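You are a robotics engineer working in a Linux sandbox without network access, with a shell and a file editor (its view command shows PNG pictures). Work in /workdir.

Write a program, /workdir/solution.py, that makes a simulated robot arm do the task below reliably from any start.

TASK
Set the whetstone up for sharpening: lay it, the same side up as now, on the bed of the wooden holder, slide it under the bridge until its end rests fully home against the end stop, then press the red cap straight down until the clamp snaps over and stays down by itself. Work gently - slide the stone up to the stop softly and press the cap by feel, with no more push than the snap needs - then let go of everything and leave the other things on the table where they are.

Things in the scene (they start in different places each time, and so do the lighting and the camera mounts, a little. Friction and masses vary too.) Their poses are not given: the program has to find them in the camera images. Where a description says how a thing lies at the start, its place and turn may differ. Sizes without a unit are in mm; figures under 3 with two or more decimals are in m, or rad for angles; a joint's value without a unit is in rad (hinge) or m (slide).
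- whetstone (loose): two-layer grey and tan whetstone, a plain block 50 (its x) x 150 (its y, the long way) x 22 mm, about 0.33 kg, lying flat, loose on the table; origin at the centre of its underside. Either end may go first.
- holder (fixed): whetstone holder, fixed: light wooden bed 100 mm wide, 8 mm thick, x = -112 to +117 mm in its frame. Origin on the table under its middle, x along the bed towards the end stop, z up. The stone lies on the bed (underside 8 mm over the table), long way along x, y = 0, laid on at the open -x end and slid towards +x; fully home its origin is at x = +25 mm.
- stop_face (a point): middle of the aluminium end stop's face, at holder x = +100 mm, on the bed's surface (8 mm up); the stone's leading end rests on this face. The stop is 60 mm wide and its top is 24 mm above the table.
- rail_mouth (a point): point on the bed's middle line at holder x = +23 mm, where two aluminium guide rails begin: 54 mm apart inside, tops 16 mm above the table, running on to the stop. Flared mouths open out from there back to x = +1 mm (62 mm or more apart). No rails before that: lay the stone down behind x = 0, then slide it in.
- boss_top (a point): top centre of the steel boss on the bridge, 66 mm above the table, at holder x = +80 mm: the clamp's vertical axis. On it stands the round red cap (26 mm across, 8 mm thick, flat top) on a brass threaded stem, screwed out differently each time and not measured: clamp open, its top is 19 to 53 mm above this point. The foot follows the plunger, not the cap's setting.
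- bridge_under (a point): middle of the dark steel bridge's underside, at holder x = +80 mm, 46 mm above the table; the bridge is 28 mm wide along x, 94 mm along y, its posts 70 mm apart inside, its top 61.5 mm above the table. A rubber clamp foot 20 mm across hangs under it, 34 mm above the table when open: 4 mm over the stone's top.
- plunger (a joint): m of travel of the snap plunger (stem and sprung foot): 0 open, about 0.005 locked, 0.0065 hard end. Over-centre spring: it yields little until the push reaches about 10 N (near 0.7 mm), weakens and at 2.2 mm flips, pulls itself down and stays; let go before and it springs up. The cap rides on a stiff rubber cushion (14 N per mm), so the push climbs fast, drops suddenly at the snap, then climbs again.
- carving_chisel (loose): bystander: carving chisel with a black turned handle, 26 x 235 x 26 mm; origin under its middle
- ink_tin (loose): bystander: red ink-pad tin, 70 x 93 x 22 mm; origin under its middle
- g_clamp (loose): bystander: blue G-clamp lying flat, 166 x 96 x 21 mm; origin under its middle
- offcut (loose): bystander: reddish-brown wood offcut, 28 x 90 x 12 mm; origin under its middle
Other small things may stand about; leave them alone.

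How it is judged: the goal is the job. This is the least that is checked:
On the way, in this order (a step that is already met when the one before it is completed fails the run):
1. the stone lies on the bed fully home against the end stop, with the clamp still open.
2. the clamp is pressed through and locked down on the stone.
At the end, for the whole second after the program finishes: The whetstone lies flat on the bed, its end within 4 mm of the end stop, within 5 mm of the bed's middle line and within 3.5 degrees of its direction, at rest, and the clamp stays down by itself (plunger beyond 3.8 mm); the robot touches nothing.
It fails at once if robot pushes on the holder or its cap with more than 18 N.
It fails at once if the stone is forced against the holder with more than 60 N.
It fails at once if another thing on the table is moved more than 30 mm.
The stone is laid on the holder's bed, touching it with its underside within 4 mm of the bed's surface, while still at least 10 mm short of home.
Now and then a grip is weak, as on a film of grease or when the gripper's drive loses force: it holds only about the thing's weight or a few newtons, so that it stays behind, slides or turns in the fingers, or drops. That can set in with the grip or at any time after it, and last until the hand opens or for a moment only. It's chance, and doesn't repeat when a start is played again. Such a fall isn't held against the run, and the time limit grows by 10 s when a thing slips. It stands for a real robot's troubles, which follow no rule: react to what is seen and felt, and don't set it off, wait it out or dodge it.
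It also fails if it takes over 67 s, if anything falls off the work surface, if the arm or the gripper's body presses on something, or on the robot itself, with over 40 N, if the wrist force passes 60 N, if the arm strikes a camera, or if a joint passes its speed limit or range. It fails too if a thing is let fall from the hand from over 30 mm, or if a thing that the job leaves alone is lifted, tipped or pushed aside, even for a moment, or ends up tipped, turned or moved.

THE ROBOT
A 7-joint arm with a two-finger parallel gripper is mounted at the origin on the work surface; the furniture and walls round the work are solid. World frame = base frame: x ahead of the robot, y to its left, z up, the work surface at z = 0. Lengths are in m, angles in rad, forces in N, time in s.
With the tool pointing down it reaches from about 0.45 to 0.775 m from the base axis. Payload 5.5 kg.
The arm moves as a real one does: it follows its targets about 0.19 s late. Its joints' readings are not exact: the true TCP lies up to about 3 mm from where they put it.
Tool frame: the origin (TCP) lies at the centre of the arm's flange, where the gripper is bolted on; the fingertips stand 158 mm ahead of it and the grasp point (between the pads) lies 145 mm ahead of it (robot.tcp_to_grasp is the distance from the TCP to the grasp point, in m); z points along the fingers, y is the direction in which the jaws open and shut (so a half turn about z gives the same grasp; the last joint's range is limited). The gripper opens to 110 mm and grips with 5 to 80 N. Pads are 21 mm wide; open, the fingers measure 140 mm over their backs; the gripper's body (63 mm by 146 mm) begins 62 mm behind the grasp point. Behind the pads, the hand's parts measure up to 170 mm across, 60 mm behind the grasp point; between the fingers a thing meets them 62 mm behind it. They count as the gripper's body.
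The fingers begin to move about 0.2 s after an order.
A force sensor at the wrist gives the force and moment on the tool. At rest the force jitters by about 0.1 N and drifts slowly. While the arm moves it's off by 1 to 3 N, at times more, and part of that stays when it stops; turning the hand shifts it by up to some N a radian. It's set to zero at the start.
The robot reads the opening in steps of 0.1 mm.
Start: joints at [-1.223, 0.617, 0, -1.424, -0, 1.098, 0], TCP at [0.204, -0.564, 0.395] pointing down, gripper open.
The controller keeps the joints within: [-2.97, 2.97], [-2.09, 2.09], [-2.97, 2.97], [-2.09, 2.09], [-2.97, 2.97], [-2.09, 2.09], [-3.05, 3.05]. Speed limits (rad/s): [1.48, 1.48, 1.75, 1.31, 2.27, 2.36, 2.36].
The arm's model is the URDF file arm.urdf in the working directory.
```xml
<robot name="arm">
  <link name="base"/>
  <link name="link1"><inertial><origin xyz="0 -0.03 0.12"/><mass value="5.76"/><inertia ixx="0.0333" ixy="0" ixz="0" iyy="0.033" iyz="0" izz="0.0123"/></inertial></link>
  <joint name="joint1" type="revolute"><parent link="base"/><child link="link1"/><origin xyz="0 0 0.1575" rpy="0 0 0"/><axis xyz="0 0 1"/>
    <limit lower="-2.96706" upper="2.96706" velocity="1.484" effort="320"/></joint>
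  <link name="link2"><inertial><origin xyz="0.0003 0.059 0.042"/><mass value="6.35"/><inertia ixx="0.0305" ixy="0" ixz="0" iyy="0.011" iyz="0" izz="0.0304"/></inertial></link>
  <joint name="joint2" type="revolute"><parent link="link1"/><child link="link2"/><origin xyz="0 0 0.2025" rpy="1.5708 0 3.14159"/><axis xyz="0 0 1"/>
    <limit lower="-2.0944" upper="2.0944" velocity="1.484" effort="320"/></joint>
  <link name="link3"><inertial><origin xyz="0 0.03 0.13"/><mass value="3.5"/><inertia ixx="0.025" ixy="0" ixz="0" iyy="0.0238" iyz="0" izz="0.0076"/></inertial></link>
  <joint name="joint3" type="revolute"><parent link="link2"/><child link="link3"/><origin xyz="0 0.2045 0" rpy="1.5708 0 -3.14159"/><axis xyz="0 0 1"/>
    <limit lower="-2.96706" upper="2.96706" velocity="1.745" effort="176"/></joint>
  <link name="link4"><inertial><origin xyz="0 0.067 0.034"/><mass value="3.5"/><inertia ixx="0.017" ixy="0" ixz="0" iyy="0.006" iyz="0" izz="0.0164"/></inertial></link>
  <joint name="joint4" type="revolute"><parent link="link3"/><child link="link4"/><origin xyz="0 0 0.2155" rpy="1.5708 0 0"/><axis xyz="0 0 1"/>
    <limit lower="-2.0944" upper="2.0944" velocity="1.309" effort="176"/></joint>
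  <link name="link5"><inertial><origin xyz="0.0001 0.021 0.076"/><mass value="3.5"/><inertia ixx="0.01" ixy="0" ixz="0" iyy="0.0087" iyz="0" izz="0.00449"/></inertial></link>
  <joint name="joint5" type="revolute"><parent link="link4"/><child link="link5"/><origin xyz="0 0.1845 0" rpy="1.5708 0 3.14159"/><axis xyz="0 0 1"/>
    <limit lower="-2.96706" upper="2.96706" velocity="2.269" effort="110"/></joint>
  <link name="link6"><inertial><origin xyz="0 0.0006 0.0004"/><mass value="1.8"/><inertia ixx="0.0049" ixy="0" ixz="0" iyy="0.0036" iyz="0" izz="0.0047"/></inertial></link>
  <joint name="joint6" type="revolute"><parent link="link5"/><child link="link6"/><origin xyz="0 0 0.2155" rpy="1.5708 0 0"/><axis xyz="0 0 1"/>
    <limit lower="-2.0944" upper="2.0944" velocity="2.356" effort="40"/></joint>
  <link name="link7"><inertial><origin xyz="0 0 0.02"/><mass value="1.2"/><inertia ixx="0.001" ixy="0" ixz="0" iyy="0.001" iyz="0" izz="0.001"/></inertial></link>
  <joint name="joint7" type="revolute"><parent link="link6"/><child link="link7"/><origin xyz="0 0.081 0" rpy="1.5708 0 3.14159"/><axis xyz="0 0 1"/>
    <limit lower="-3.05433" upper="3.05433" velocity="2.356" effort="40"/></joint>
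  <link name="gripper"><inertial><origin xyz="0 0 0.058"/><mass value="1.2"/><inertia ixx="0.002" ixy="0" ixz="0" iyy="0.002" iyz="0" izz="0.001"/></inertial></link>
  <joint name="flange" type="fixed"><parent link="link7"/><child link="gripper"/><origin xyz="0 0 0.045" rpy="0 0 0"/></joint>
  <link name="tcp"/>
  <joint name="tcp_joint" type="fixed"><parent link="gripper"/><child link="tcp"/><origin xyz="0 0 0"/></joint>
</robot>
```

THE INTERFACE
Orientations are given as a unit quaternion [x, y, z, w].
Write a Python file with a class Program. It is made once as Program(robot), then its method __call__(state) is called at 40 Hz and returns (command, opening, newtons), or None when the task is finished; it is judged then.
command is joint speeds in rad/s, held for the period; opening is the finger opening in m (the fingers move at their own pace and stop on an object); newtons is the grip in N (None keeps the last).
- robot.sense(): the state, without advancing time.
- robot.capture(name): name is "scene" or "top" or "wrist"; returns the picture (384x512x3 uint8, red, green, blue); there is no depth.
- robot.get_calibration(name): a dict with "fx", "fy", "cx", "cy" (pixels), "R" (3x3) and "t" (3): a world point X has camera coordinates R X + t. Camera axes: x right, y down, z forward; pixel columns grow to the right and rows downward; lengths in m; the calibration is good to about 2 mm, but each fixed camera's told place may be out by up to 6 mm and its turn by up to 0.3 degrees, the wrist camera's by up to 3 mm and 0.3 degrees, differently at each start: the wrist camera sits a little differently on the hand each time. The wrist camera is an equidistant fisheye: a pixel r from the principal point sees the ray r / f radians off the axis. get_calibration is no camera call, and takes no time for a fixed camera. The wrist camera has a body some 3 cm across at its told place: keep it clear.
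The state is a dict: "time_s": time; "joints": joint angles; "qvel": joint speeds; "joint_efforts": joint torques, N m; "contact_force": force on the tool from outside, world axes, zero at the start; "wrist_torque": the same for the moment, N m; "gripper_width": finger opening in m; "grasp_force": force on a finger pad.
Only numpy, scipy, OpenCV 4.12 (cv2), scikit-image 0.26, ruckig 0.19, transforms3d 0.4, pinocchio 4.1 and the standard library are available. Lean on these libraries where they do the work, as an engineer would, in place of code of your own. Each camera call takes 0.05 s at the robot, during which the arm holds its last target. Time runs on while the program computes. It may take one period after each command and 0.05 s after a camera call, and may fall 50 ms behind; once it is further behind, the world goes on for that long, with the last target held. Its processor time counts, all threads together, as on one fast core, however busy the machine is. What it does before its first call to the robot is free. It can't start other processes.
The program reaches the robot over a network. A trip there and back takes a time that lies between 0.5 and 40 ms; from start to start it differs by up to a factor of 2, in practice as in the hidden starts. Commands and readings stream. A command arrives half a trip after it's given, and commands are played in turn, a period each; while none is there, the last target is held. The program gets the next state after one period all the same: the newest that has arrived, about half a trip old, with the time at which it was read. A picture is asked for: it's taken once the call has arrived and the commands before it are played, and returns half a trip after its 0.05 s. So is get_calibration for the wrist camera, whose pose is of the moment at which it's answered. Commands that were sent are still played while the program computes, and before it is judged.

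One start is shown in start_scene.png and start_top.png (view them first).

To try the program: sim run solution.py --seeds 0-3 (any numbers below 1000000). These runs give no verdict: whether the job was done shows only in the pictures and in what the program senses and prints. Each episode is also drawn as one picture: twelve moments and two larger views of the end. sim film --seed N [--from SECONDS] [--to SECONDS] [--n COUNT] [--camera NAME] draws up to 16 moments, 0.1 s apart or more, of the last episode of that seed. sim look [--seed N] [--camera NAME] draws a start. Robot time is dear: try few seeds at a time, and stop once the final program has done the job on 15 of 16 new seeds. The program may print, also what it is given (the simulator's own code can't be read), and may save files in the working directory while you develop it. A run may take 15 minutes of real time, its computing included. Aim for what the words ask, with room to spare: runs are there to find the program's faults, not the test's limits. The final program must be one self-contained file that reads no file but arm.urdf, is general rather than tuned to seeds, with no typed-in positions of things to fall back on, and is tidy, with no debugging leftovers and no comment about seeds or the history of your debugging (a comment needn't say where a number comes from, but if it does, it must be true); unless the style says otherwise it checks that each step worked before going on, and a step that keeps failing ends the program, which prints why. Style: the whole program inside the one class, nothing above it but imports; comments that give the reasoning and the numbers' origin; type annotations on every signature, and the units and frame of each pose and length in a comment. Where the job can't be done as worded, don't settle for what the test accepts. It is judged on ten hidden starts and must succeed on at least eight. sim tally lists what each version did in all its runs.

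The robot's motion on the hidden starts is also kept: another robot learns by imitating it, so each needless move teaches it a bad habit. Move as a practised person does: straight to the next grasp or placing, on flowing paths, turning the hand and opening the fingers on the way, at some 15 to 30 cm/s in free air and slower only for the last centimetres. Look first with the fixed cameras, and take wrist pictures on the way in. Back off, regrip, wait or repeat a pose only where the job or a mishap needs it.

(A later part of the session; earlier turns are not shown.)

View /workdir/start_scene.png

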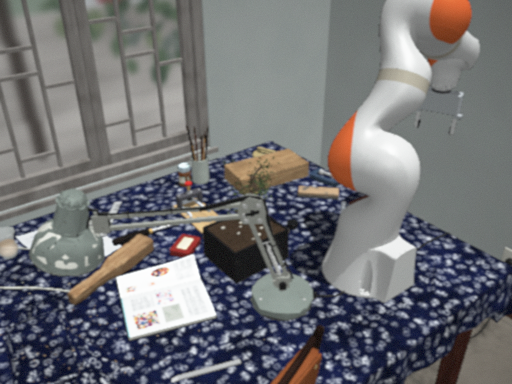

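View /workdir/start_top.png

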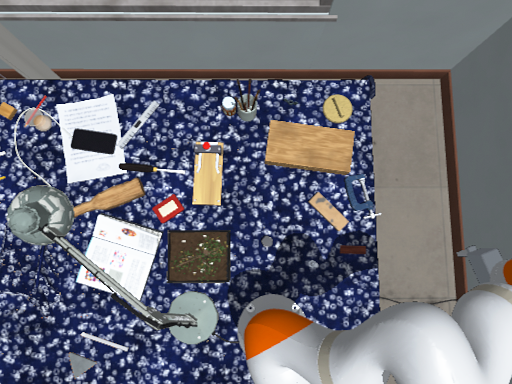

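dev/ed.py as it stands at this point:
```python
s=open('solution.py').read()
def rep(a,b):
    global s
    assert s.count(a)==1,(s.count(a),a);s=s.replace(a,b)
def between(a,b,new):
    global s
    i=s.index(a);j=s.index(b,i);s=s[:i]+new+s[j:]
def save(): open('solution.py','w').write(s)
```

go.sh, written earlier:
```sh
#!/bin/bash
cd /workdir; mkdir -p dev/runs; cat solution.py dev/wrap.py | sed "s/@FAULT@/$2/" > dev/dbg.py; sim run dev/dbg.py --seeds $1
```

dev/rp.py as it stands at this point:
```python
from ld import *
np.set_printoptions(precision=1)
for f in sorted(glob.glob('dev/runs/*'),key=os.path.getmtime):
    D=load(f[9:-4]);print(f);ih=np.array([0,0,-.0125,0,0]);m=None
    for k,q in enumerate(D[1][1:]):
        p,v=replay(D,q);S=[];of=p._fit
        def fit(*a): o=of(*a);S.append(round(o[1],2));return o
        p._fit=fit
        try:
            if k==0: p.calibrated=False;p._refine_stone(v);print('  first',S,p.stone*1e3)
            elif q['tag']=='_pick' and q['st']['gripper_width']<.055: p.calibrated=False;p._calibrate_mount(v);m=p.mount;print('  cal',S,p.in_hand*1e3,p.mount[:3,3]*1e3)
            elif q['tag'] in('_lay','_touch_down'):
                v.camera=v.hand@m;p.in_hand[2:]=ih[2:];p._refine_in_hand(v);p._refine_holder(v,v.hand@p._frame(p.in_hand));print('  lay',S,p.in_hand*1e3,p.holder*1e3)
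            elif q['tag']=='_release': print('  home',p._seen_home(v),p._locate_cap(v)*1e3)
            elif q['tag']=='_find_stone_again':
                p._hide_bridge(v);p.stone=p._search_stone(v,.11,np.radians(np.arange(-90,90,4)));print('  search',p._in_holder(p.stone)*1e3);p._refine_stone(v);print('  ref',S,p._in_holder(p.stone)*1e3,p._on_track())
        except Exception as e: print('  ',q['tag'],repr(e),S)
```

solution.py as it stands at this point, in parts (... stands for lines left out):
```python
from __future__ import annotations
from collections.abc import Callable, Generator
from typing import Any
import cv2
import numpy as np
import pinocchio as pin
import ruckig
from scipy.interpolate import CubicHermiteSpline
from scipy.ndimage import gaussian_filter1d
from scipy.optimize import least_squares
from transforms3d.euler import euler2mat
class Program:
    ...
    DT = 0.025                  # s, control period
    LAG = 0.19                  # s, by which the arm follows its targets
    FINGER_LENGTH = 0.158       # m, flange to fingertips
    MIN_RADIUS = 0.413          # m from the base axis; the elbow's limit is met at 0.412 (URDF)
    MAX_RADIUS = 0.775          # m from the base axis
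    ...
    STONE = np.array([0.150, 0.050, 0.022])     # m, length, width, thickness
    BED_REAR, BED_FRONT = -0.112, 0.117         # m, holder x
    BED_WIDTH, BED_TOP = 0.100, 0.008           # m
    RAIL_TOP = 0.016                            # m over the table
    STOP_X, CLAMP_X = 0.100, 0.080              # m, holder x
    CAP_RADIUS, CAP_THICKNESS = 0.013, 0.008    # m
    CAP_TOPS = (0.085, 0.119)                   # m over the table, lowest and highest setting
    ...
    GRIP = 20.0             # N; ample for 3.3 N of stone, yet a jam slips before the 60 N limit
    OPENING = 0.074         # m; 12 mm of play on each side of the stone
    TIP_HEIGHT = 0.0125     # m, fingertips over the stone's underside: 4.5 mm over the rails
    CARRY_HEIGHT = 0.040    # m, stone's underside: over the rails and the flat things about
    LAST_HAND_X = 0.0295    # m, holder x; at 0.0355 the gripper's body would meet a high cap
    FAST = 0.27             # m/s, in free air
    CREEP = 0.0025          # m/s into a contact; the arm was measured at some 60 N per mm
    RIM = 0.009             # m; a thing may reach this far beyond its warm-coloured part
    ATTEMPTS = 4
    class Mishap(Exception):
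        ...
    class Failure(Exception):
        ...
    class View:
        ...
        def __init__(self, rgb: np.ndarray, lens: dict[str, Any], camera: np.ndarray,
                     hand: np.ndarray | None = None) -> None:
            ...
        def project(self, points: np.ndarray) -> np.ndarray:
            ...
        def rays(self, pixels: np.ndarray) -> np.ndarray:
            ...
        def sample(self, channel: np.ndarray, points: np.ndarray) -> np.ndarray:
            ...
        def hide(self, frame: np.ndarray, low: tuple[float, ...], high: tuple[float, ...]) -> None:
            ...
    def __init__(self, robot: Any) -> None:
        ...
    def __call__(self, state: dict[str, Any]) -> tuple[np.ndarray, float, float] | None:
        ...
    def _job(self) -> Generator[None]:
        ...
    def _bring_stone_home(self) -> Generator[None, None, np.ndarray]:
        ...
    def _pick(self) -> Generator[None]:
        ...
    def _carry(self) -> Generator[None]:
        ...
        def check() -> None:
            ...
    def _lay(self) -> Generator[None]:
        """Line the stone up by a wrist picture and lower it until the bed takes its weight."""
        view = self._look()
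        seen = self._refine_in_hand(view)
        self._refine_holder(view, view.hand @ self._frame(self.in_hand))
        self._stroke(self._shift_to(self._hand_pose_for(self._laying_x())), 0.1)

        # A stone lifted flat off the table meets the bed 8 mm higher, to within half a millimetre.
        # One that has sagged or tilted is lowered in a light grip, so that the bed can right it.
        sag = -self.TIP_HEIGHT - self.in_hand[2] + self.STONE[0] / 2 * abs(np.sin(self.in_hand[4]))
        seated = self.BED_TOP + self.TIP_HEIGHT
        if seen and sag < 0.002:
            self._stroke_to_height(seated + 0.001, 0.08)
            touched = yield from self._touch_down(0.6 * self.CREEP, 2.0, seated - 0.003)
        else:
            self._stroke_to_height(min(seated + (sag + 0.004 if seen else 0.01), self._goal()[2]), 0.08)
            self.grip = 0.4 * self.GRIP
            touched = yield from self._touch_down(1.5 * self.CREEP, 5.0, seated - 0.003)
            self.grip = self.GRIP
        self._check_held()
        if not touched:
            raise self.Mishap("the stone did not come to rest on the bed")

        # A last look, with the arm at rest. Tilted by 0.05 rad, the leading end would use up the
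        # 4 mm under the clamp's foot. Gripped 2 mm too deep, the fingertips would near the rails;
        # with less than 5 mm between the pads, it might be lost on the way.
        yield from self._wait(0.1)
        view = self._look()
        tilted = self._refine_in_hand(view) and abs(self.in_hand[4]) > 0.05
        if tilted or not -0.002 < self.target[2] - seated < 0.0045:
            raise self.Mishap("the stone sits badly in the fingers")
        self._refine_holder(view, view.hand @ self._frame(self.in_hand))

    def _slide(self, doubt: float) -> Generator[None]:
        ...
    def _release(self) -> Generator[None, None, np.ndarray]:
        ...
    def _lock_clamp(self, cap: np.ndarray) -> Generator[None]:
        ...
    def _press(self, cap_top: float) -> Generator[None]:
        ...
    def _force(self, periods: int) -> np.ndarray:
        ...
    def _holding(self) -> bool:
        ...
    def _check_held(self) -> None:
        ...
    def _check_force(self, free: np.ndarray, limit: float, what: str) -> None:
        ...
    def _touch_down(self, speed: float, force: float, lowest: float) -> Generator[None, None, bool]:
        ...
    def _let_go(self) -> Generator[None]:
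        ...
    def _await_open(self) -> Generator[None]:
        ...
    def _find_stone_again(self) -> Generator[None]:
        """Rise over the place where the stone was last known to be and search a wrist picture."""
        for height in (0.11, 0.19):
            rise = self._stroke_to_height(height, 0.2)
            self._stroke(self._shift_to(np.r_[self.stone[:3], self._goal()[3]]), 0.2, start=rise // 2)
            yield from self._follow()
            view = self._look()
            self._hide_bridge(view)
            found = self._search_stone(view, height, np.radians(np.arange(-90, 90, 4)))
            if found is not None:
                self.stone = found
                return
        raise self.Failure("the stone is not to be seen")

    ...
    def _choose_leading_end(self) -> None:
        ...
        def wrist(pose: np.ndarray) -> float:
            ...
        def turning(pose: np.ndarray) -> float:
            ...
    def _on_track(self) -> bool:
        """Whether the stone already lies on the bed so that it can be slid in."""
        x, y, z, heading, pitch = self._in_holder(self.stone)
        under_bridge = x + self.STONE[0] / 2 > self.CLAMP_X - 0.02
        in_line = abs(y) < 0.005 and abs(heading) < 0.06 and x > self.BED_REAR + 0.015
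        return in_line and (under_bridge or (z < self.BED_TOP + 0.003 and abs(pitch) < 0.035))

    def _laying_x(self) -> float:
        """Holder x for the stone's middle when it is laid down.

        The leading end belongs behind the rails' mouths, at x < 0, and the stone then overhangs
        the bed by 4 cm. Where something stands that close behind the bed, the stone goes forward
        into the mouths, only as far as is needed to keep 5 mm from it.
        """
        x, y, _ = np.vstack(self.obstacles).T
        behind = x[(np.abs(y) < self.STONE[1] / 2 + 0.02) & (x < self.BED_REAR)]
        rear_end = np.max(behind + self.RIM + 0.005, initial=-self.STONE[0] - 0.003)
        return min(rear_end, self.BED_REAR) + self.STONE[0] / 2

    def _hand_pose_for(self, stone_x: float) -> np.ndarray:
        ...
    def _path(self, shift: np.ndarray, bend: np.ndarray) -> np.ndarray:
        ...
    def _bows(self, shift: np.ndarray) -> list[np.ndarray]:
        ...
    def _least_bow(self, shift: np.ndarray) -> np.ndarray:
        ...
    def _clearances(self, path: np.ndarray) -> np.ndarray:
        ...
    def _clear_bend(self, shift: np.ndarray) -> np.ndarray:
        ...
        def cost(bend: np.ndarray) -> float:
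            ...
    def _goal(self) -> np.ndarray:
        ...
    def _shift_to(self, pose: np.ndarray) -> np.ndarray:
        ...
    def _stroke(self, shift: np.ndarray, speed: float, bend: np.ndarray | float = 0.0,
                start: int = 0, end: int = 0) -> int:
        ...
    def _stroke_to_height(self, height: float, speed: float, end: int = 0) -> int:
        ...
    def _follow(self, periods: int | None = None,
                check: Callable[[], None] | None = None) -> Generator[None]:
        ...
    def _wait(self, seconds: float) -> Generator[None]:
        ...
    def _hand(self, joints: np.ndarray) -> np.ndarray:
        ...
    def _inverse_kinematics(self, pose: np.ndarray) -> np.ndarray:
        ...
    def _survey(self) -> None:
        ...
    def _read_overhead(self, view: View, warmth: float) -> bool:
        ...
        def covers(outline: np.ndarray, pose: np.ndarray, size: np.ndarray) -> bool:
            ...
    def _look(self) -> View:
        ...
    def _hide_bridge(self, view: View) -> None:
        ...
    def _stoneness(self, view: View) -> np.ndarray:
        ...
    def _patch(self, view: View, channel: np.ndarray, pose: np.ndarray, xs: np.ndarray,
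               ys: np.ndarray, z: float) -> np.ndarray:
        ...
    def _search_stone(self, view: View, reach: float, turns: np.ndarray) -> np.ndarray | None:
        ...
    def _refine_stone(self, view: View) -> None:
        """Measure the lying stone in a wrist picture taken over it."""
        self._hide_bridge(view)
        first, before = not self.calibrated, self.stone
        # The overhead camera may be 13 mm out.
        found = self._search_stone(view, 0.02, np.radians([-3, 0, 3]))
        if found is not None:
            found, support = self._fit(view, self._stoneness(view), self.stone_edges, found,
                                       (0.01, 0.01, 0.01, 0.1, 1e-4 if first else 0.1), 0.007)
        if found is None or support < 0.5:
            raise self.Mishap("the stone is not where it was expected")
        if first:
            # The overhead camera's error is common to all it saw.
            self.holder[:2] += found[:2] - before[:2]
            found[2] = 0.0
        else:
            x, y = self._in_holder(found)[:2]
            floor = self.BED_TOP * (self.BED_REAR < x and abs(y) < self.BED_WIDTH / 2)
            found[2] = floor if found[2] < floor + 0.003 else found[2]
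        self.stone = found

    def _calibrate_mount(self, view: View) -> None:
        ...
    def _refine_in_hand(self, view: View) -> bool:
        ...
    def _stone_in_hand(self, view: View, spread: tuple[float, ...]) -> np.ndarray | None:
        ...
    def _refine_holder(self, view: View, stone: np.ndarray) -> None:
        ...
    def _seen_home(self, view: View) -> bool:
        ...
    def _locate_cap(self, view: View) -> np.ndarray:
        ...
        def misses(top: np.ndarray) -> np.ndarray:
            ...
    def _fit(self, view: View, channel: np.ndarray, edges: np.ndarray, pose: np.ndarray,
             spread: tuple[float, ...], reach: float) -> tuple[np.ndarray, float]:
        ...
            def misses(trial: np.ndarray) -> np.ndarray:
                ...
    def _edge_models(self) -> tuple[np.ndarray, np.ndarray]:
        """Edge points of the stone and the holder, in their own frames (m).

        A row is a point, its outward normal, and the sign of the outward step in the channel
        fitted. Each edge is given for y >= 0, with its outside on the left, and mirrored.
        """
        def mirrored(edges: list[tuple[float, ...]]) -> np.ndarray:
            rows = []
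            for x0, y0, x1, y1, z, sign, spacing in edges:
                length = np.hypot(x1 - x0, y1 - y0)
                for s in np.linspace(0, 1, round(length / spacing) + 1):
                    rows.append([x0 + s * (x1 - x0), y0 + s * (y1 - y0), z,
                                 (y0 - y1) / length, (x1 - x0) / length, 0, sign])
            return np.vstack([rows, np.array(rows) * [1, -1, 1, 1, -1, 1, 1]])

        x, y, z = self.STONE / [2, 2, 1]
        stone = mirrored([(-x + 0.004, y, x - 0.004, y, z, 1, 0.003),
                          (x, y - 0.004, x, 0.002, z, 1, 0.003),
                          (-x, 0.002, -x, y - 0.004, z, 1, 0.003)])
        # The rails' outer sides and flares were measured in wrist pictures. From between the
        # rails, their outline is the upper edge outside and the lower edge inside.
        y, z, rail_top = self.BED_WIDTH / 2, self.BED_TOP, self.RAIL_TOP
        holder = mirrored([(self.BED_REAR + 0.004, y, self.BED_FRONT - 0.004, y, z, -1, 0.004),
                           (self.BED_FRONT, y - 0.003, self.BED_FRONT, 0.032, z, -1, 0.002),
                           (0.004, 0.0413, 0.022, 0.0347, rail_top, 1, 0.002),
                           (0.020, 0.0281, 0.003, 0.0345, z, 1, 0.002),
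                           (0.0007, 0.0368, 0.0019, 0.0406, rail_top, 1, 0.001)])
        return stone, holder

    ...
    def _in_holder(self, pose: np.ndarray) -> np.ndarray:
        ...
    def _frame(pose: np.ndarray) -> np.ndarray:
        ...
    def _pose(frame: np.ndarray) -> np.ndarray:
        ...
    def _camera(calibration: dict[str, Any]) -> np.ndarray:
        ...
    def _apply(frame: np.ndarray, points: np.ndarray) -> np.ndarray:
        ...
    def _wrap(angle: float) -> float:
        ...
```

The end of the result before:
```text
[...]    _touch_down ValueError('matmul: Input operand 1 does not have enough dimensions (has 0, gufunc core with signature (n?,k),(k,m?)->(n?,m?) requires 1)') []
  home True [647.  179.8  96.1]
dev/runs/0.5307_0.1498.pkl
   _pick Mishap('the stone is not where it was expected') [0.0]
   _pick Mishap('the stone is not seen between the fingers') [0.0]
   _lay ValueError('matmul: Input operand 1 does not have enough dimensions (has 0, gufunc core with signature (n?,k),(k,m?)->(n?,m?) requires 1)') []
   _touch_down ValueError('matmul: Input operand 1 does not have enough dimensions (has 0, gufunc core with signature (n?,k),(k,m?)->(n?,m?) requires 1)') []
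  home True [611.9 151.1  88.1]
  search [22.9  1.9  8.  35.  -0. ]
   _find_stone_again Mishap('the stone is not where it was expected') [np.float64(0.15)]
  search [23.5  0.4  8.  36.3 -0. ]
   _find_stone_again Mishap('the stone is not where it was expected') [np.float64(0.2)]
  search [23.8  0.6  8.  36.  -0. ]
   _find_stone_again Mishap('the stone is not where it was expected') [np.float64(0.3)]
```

```bash
cd /workdir; sed -i 's/z, 1, 0.003)/z, -1, 0.003)/' solution.py; sed -i 's/round(o\[1\],2)/round(float(o[1]),2)/' dev/rp.py; python dev/rp.py
```

```text
dev/runs/0.5391_0.1775.pkl
  first [0.96] [  486.8   -40.3     0.  -1314.8     0. ]
  cal [0.98] [  1.2   0.  -12.5   0.    0. ] [ 79.6   8.2 139.2]
  lay [1.0, 1.0] [  0.8   0.  -11.9   0.   -2.9] [544.3 171.2   0.  228.2  -0. ]
  lay [1.0, 1.0] [  1.7   0.  -12.    0.    1.3] [544.7 170.    0.  221.   -0. ]
  home True [622.  187.6  97.2]
dev/runs/0.4728_0.1401.pkl
  first [0.94] [ 439.6  -23.2    0.  -943.9    0. ]
  cal [1.0] [  0.6   0.  -12.5   0.    0. ] [ 79.6  10.1 142.1]
  lay [1.0, 1.0] [  0.4   0.  -11.8   0.   -0.1] [478.2 138.9   0.   25.1   0. ]
  lay [1.0, 1.0] [  0.4   0.  -12.1   0.   -9.6] [478.2 138.9   0.   26.1   0. ]
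  home True [558.  140.8 108.4]
dev/runs/0.5646_0.2111.pkl
  first [0.97] [  388.8  -198.5     0.  -2018.6     0. ]
  cal [1.0] [  0.8   0.  -12.5   0.    0. ] [ 79.5  11.2 141.1]
  lay [1.0, 1.0] [  0.7   0.  -10.9   0.   23. ] [569.5 211.5   0.  -77.4  -0. ]
  lay [1.0, 1.0] [  0.7   0.  -11.4   0.    3.6] [569.5 211.5   0.  -78.4  -0. ]
  home True [648.3 205.7  86.8]
dev/runs/0.5742_0.1968.pkl
  first [0.95] [  478.9    -9.3     0.  -1613.4     0. ]
  cal [1.0] [  1.1   0.  -12.5   0.    0. ] [ 79.6  10.7 140. ]
  search [  -45.   -224.9     8.  -1383.4    -0. ]
  ref [0.96] [  -46.1  -221.5     0.  -1420.2    30.6] False
  lay [1.0, 1.0] [  1.7   0.  -11.6   0.   -4.7] [ 569.4  195.     0.  -204.7   -0. ]
  lay [1.0, 1.0] [  1.5   0.  -11.8   0.   -7. ] [ 569.5  194.9    0.  -204.8   -0. ]
  home True [647.  179.8  96.1]
dev/runs/0.5307_0.1498.pkl
  first [0.96] [ 463.5  -14.5    0.  -989.7    0. ]
  cal [1.0] [  0.6   0.  -12.5   0.    0. ] [ 79.6  10.3 138.4]
  lay [1.0, 1.0] [  0.3   0.  -10.4   0.    9.8] [532.7 154.1   0.  -36.1  -0. ]
  lay [1.0, 1.0] [  0.3   0.  -10.8   0.    4.3] [532.8 154.    0.  -37.   -0. ]
  home True [611.9 151.1  88.1]
  search [22.9  1.9  8.  35.  -0. ]
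  ref [0.98] [ 25.5   0.5  12.7  11.2 -16.7] True
  search [23.5  0.4  8.  36.3 -0. ]
  ref [0.98] [ 25.8   0.3  13.2   4.5 -41.5] True
  search [23.8  0.6  8.  36.  -0. ]
  ref [0.99] [ 25.7   0.3  12.5   5.9 -31.3] True
```

```bash
cd /workdir; cat > dev/ed6.py <<'E'
from ed import *
between('''            x, y = self._in_holder(found)[:2]''','''        self.stone = found

    def _cal''','''            # A height by apparent size is good to 3 mm against the cloth and worse against the bed.
            # It only serves to tell whether a stone beside the bed is propped on its edge.
            x, y = self._in_holder(found)[:2]
            if self.BED_REAR < x and abs(y) < self.BED_WIDTH / 2:
                found[2] = self.BED_TOP
            else:
                found[2] = min(found[2], self.BED_TOP) if found[2] > 0.003 else 0.0
''')
between("        x, y, z, heading, pitch = self._in_holder(self.stone)","    def _laying_x",'''        x, y, _, heading, pitch = self._in_holder(self.stone)
        end_x, end_y = x + self.STONE[0] / 2, y + self.STONE[0] / 2 * heading
        if x < self.BED_REAR + 0.015 or abs(y) > 0.008 or abs(heading) > 0.07:
            return False
        # Between the rails it has 2 mm of play; further to the side it must be lying on one.
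        return end_x > self.CLAMP_X - 0.02 or (abs(pitch) < 0.05 and (end_x < 0.01 or abs(end_y) < 0.003))

''')
import ed
ed.s=ed.s.replace("seated - 0.003)","seated - 0.009)")
save()
E
python dev/ed6.py; mkdir -p dev/old; mv dev/runs/* dev/old; dev/go.sh 3; dev/go.sh 6-9; dev/go.sh 11; python dev/sum.py 6
```

```text
seed 3: ran (16.17 s)
  peaks (forces smoothed over 0.04 s; joint_speed as a share of its limit): {'wrist_N': 8.46, 'joint_speed': 0.42}
  printed:
    Done: the stone is home and the clamp is locked.
    log 0.5307_0.1498
seed 3 drawn, picture: /workdir/pics/film_9_3.png
1 run
seed 6: ran (16.52 s)
  peaks (forces smoothed over 0.04 s; joint_speed as a share of its limit): {'wrist_N': 8.21, 'joint_speed': 0.41}
  printed:
    Done: the stone is home and the clamp is locked.
    log 0.5407_0.1713
seed 7: ran (30.47 s)
  peaks (forces smoothed over 0.04 s; joint_speed as a share of its limit): {'wrist_N': 9.11, 'joint_speed': 0.41}
  printed:
    12.3 s: the end stop was not felt.
    20.4 s: the end stop was not felt.
    24.3 s: the cap does not look as it should.
    27.9 s: the cap does not look as it should.
    Giving up: the stone is not home after 4 tries.
    log 0.5280_0.1530
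seed 8: ran (29.37 s)
  peaks (forces smoothed over 0.04 s; joint_speed as a share of its limit): {'wrist_N': 8.76, 'joint_speed': 0.49}
  printed:
    4.0 s: the stone slipped out of the fingers.
    7.8 s: the stone slipped out of the fingers.
    15.4 s: the stone sits badly in the fingers.
    Done: the stone is home and the clamp is locked.
    log 0.4880_0.2135
seed 9: ran (21.52 s)
  peaks (forces smoothed over 0.04 s; joint_speed as a share of its limit): {'wrist_N': 11.36, 'joint_speed': 0.42}
  printed:
    11.8 s: the end stop was not felt.
    Done: the stone is home and the clamp is locked.
    log 0.5218_0.1279
seed 6 drawn, picture: /workdir/pics/film_13_6.png
seed 7 drawn, picture: /workdir/pics/film_13_7.png
seed 8 drawn, picture: /workdir/pics/film_13_8.png
seed 9 drawn, picture: /workdir/pics/film_13_9.png
4 run
seed 11: ran (16.46 s)
  peaks (forces smoothed over 0.04 s; joint_speed as a share of its limit): {'wrist_N': 8.16, 'joint_speed': 0.39}
  printed:
    Done: the stone is home and the clamp is locked.
    log 0.5155_0.2242
seed 11 drawn, picture: /workdir/pics/film_14_11.png
1 run
0.5307_0.1498 T14.9 minsup 0.96 shade 0.00 mount[ 79.5  10.4 138.2] pic3-4[-0.   0.1  0.9] inhand[  0.1 -10.   27. ]
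      lead -3 lay z 20.6 Fz 5.2 | slide Fz -1.4..2.1 Fxy 2.6 y -0.0 home 25.6 F 9.2 | cap[79.2 -0.2 87.1] touch 89.2 peak 5.0 depth 2.7
0.5407_0.1713 T15.2 minsup 0.95 shade 0.00 mount[ 79.6  11.1 137.5] pic3-4[-0.1  0.1  0.9] inhand[  0.3 -11.2   9.6]
      lead -3 lay z 20.7 Fz 4.5 | slide Fz -0.6..3.0 Fxy 2.5 y -0.0 home 25.4 F 9.3 | cap[ 78.9  -0.1 119.4] touch 119.7 peak 5.0 depth 2.6
0.5218_0.1279 T20.2 minsup 0.91 shade 0.00 mount[ 79.6  11.4 138.8] pic3-4[ 0.2 -0.6 -0.4] inhand[  0.  -11.1   6.9]
      lead -3 lay z 20.5 Fz 4.1 | slide Fz -1.1..2.9 Fxy 4.8 y 0.1 home 19.2 F 12.1 | cap[ 79.2  -0.5 102.6] touch 102.5 peak 4.9 depth 2.7
0.5280_0.1530 T29.2 minsup 0.95 shade 0.00 mount[ 79.6   9.4 139.4] pic3-4[ 0.3 -0.4  0.4] inhand[ 0.9 -9.6 29. ]
      lead -4 lay z 20.6 Fz 4.1 | slide Fz -0.9..4.5 Fxy 5.6 y 0.2 home 18.3 F 9.8ValueError('attempt to get argmax of an empty sequence')
0.4880_0.2135 T28.1 minsup 0.92 shade 0.00 mount[ 79.5   9.4 138.9] pic3-4[ 0.   0.5 -0.5] inhand[ 0.  -6.8 51.9]
      lead 12 lay z 20.5 Fz 6.2 | slide Fz -0.3..3.9 Fxy 2.3 y 0.0 home 18.2 F 8.9 | cap[ 80.1   0.9 115.3] touch 115.7 peak 5.1 depth 2.7
0.5155_0.2242 T15.2 minsup 0.96 shade 0.00 mount[ 79.6  11.1 140.3] pic3-4[-0.2  0.2 -0.5] inhand[ 0.4 -9.9 18.6]
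      lead -4 lay z 20.5 Fz 4.4 | slide Fz -0.9..2.4 Fxy 2.0 y 0.0 home 25.4 F 8.6 | cap[79.   0.3 89. ] touch 91.2 peak 4.9 depth 2.7
numpy/_core/fromnumeric.py:3860: RuntimeWarning: Mean of empty slice.
  return _methods._mean(a, axis=axis, dtype=dtype,
numpy/_core/_methods.py:144: RuntimeWarning: invalid value encountered in scalar divide
  ret = ret.dtype.type(ret / rcount)
```

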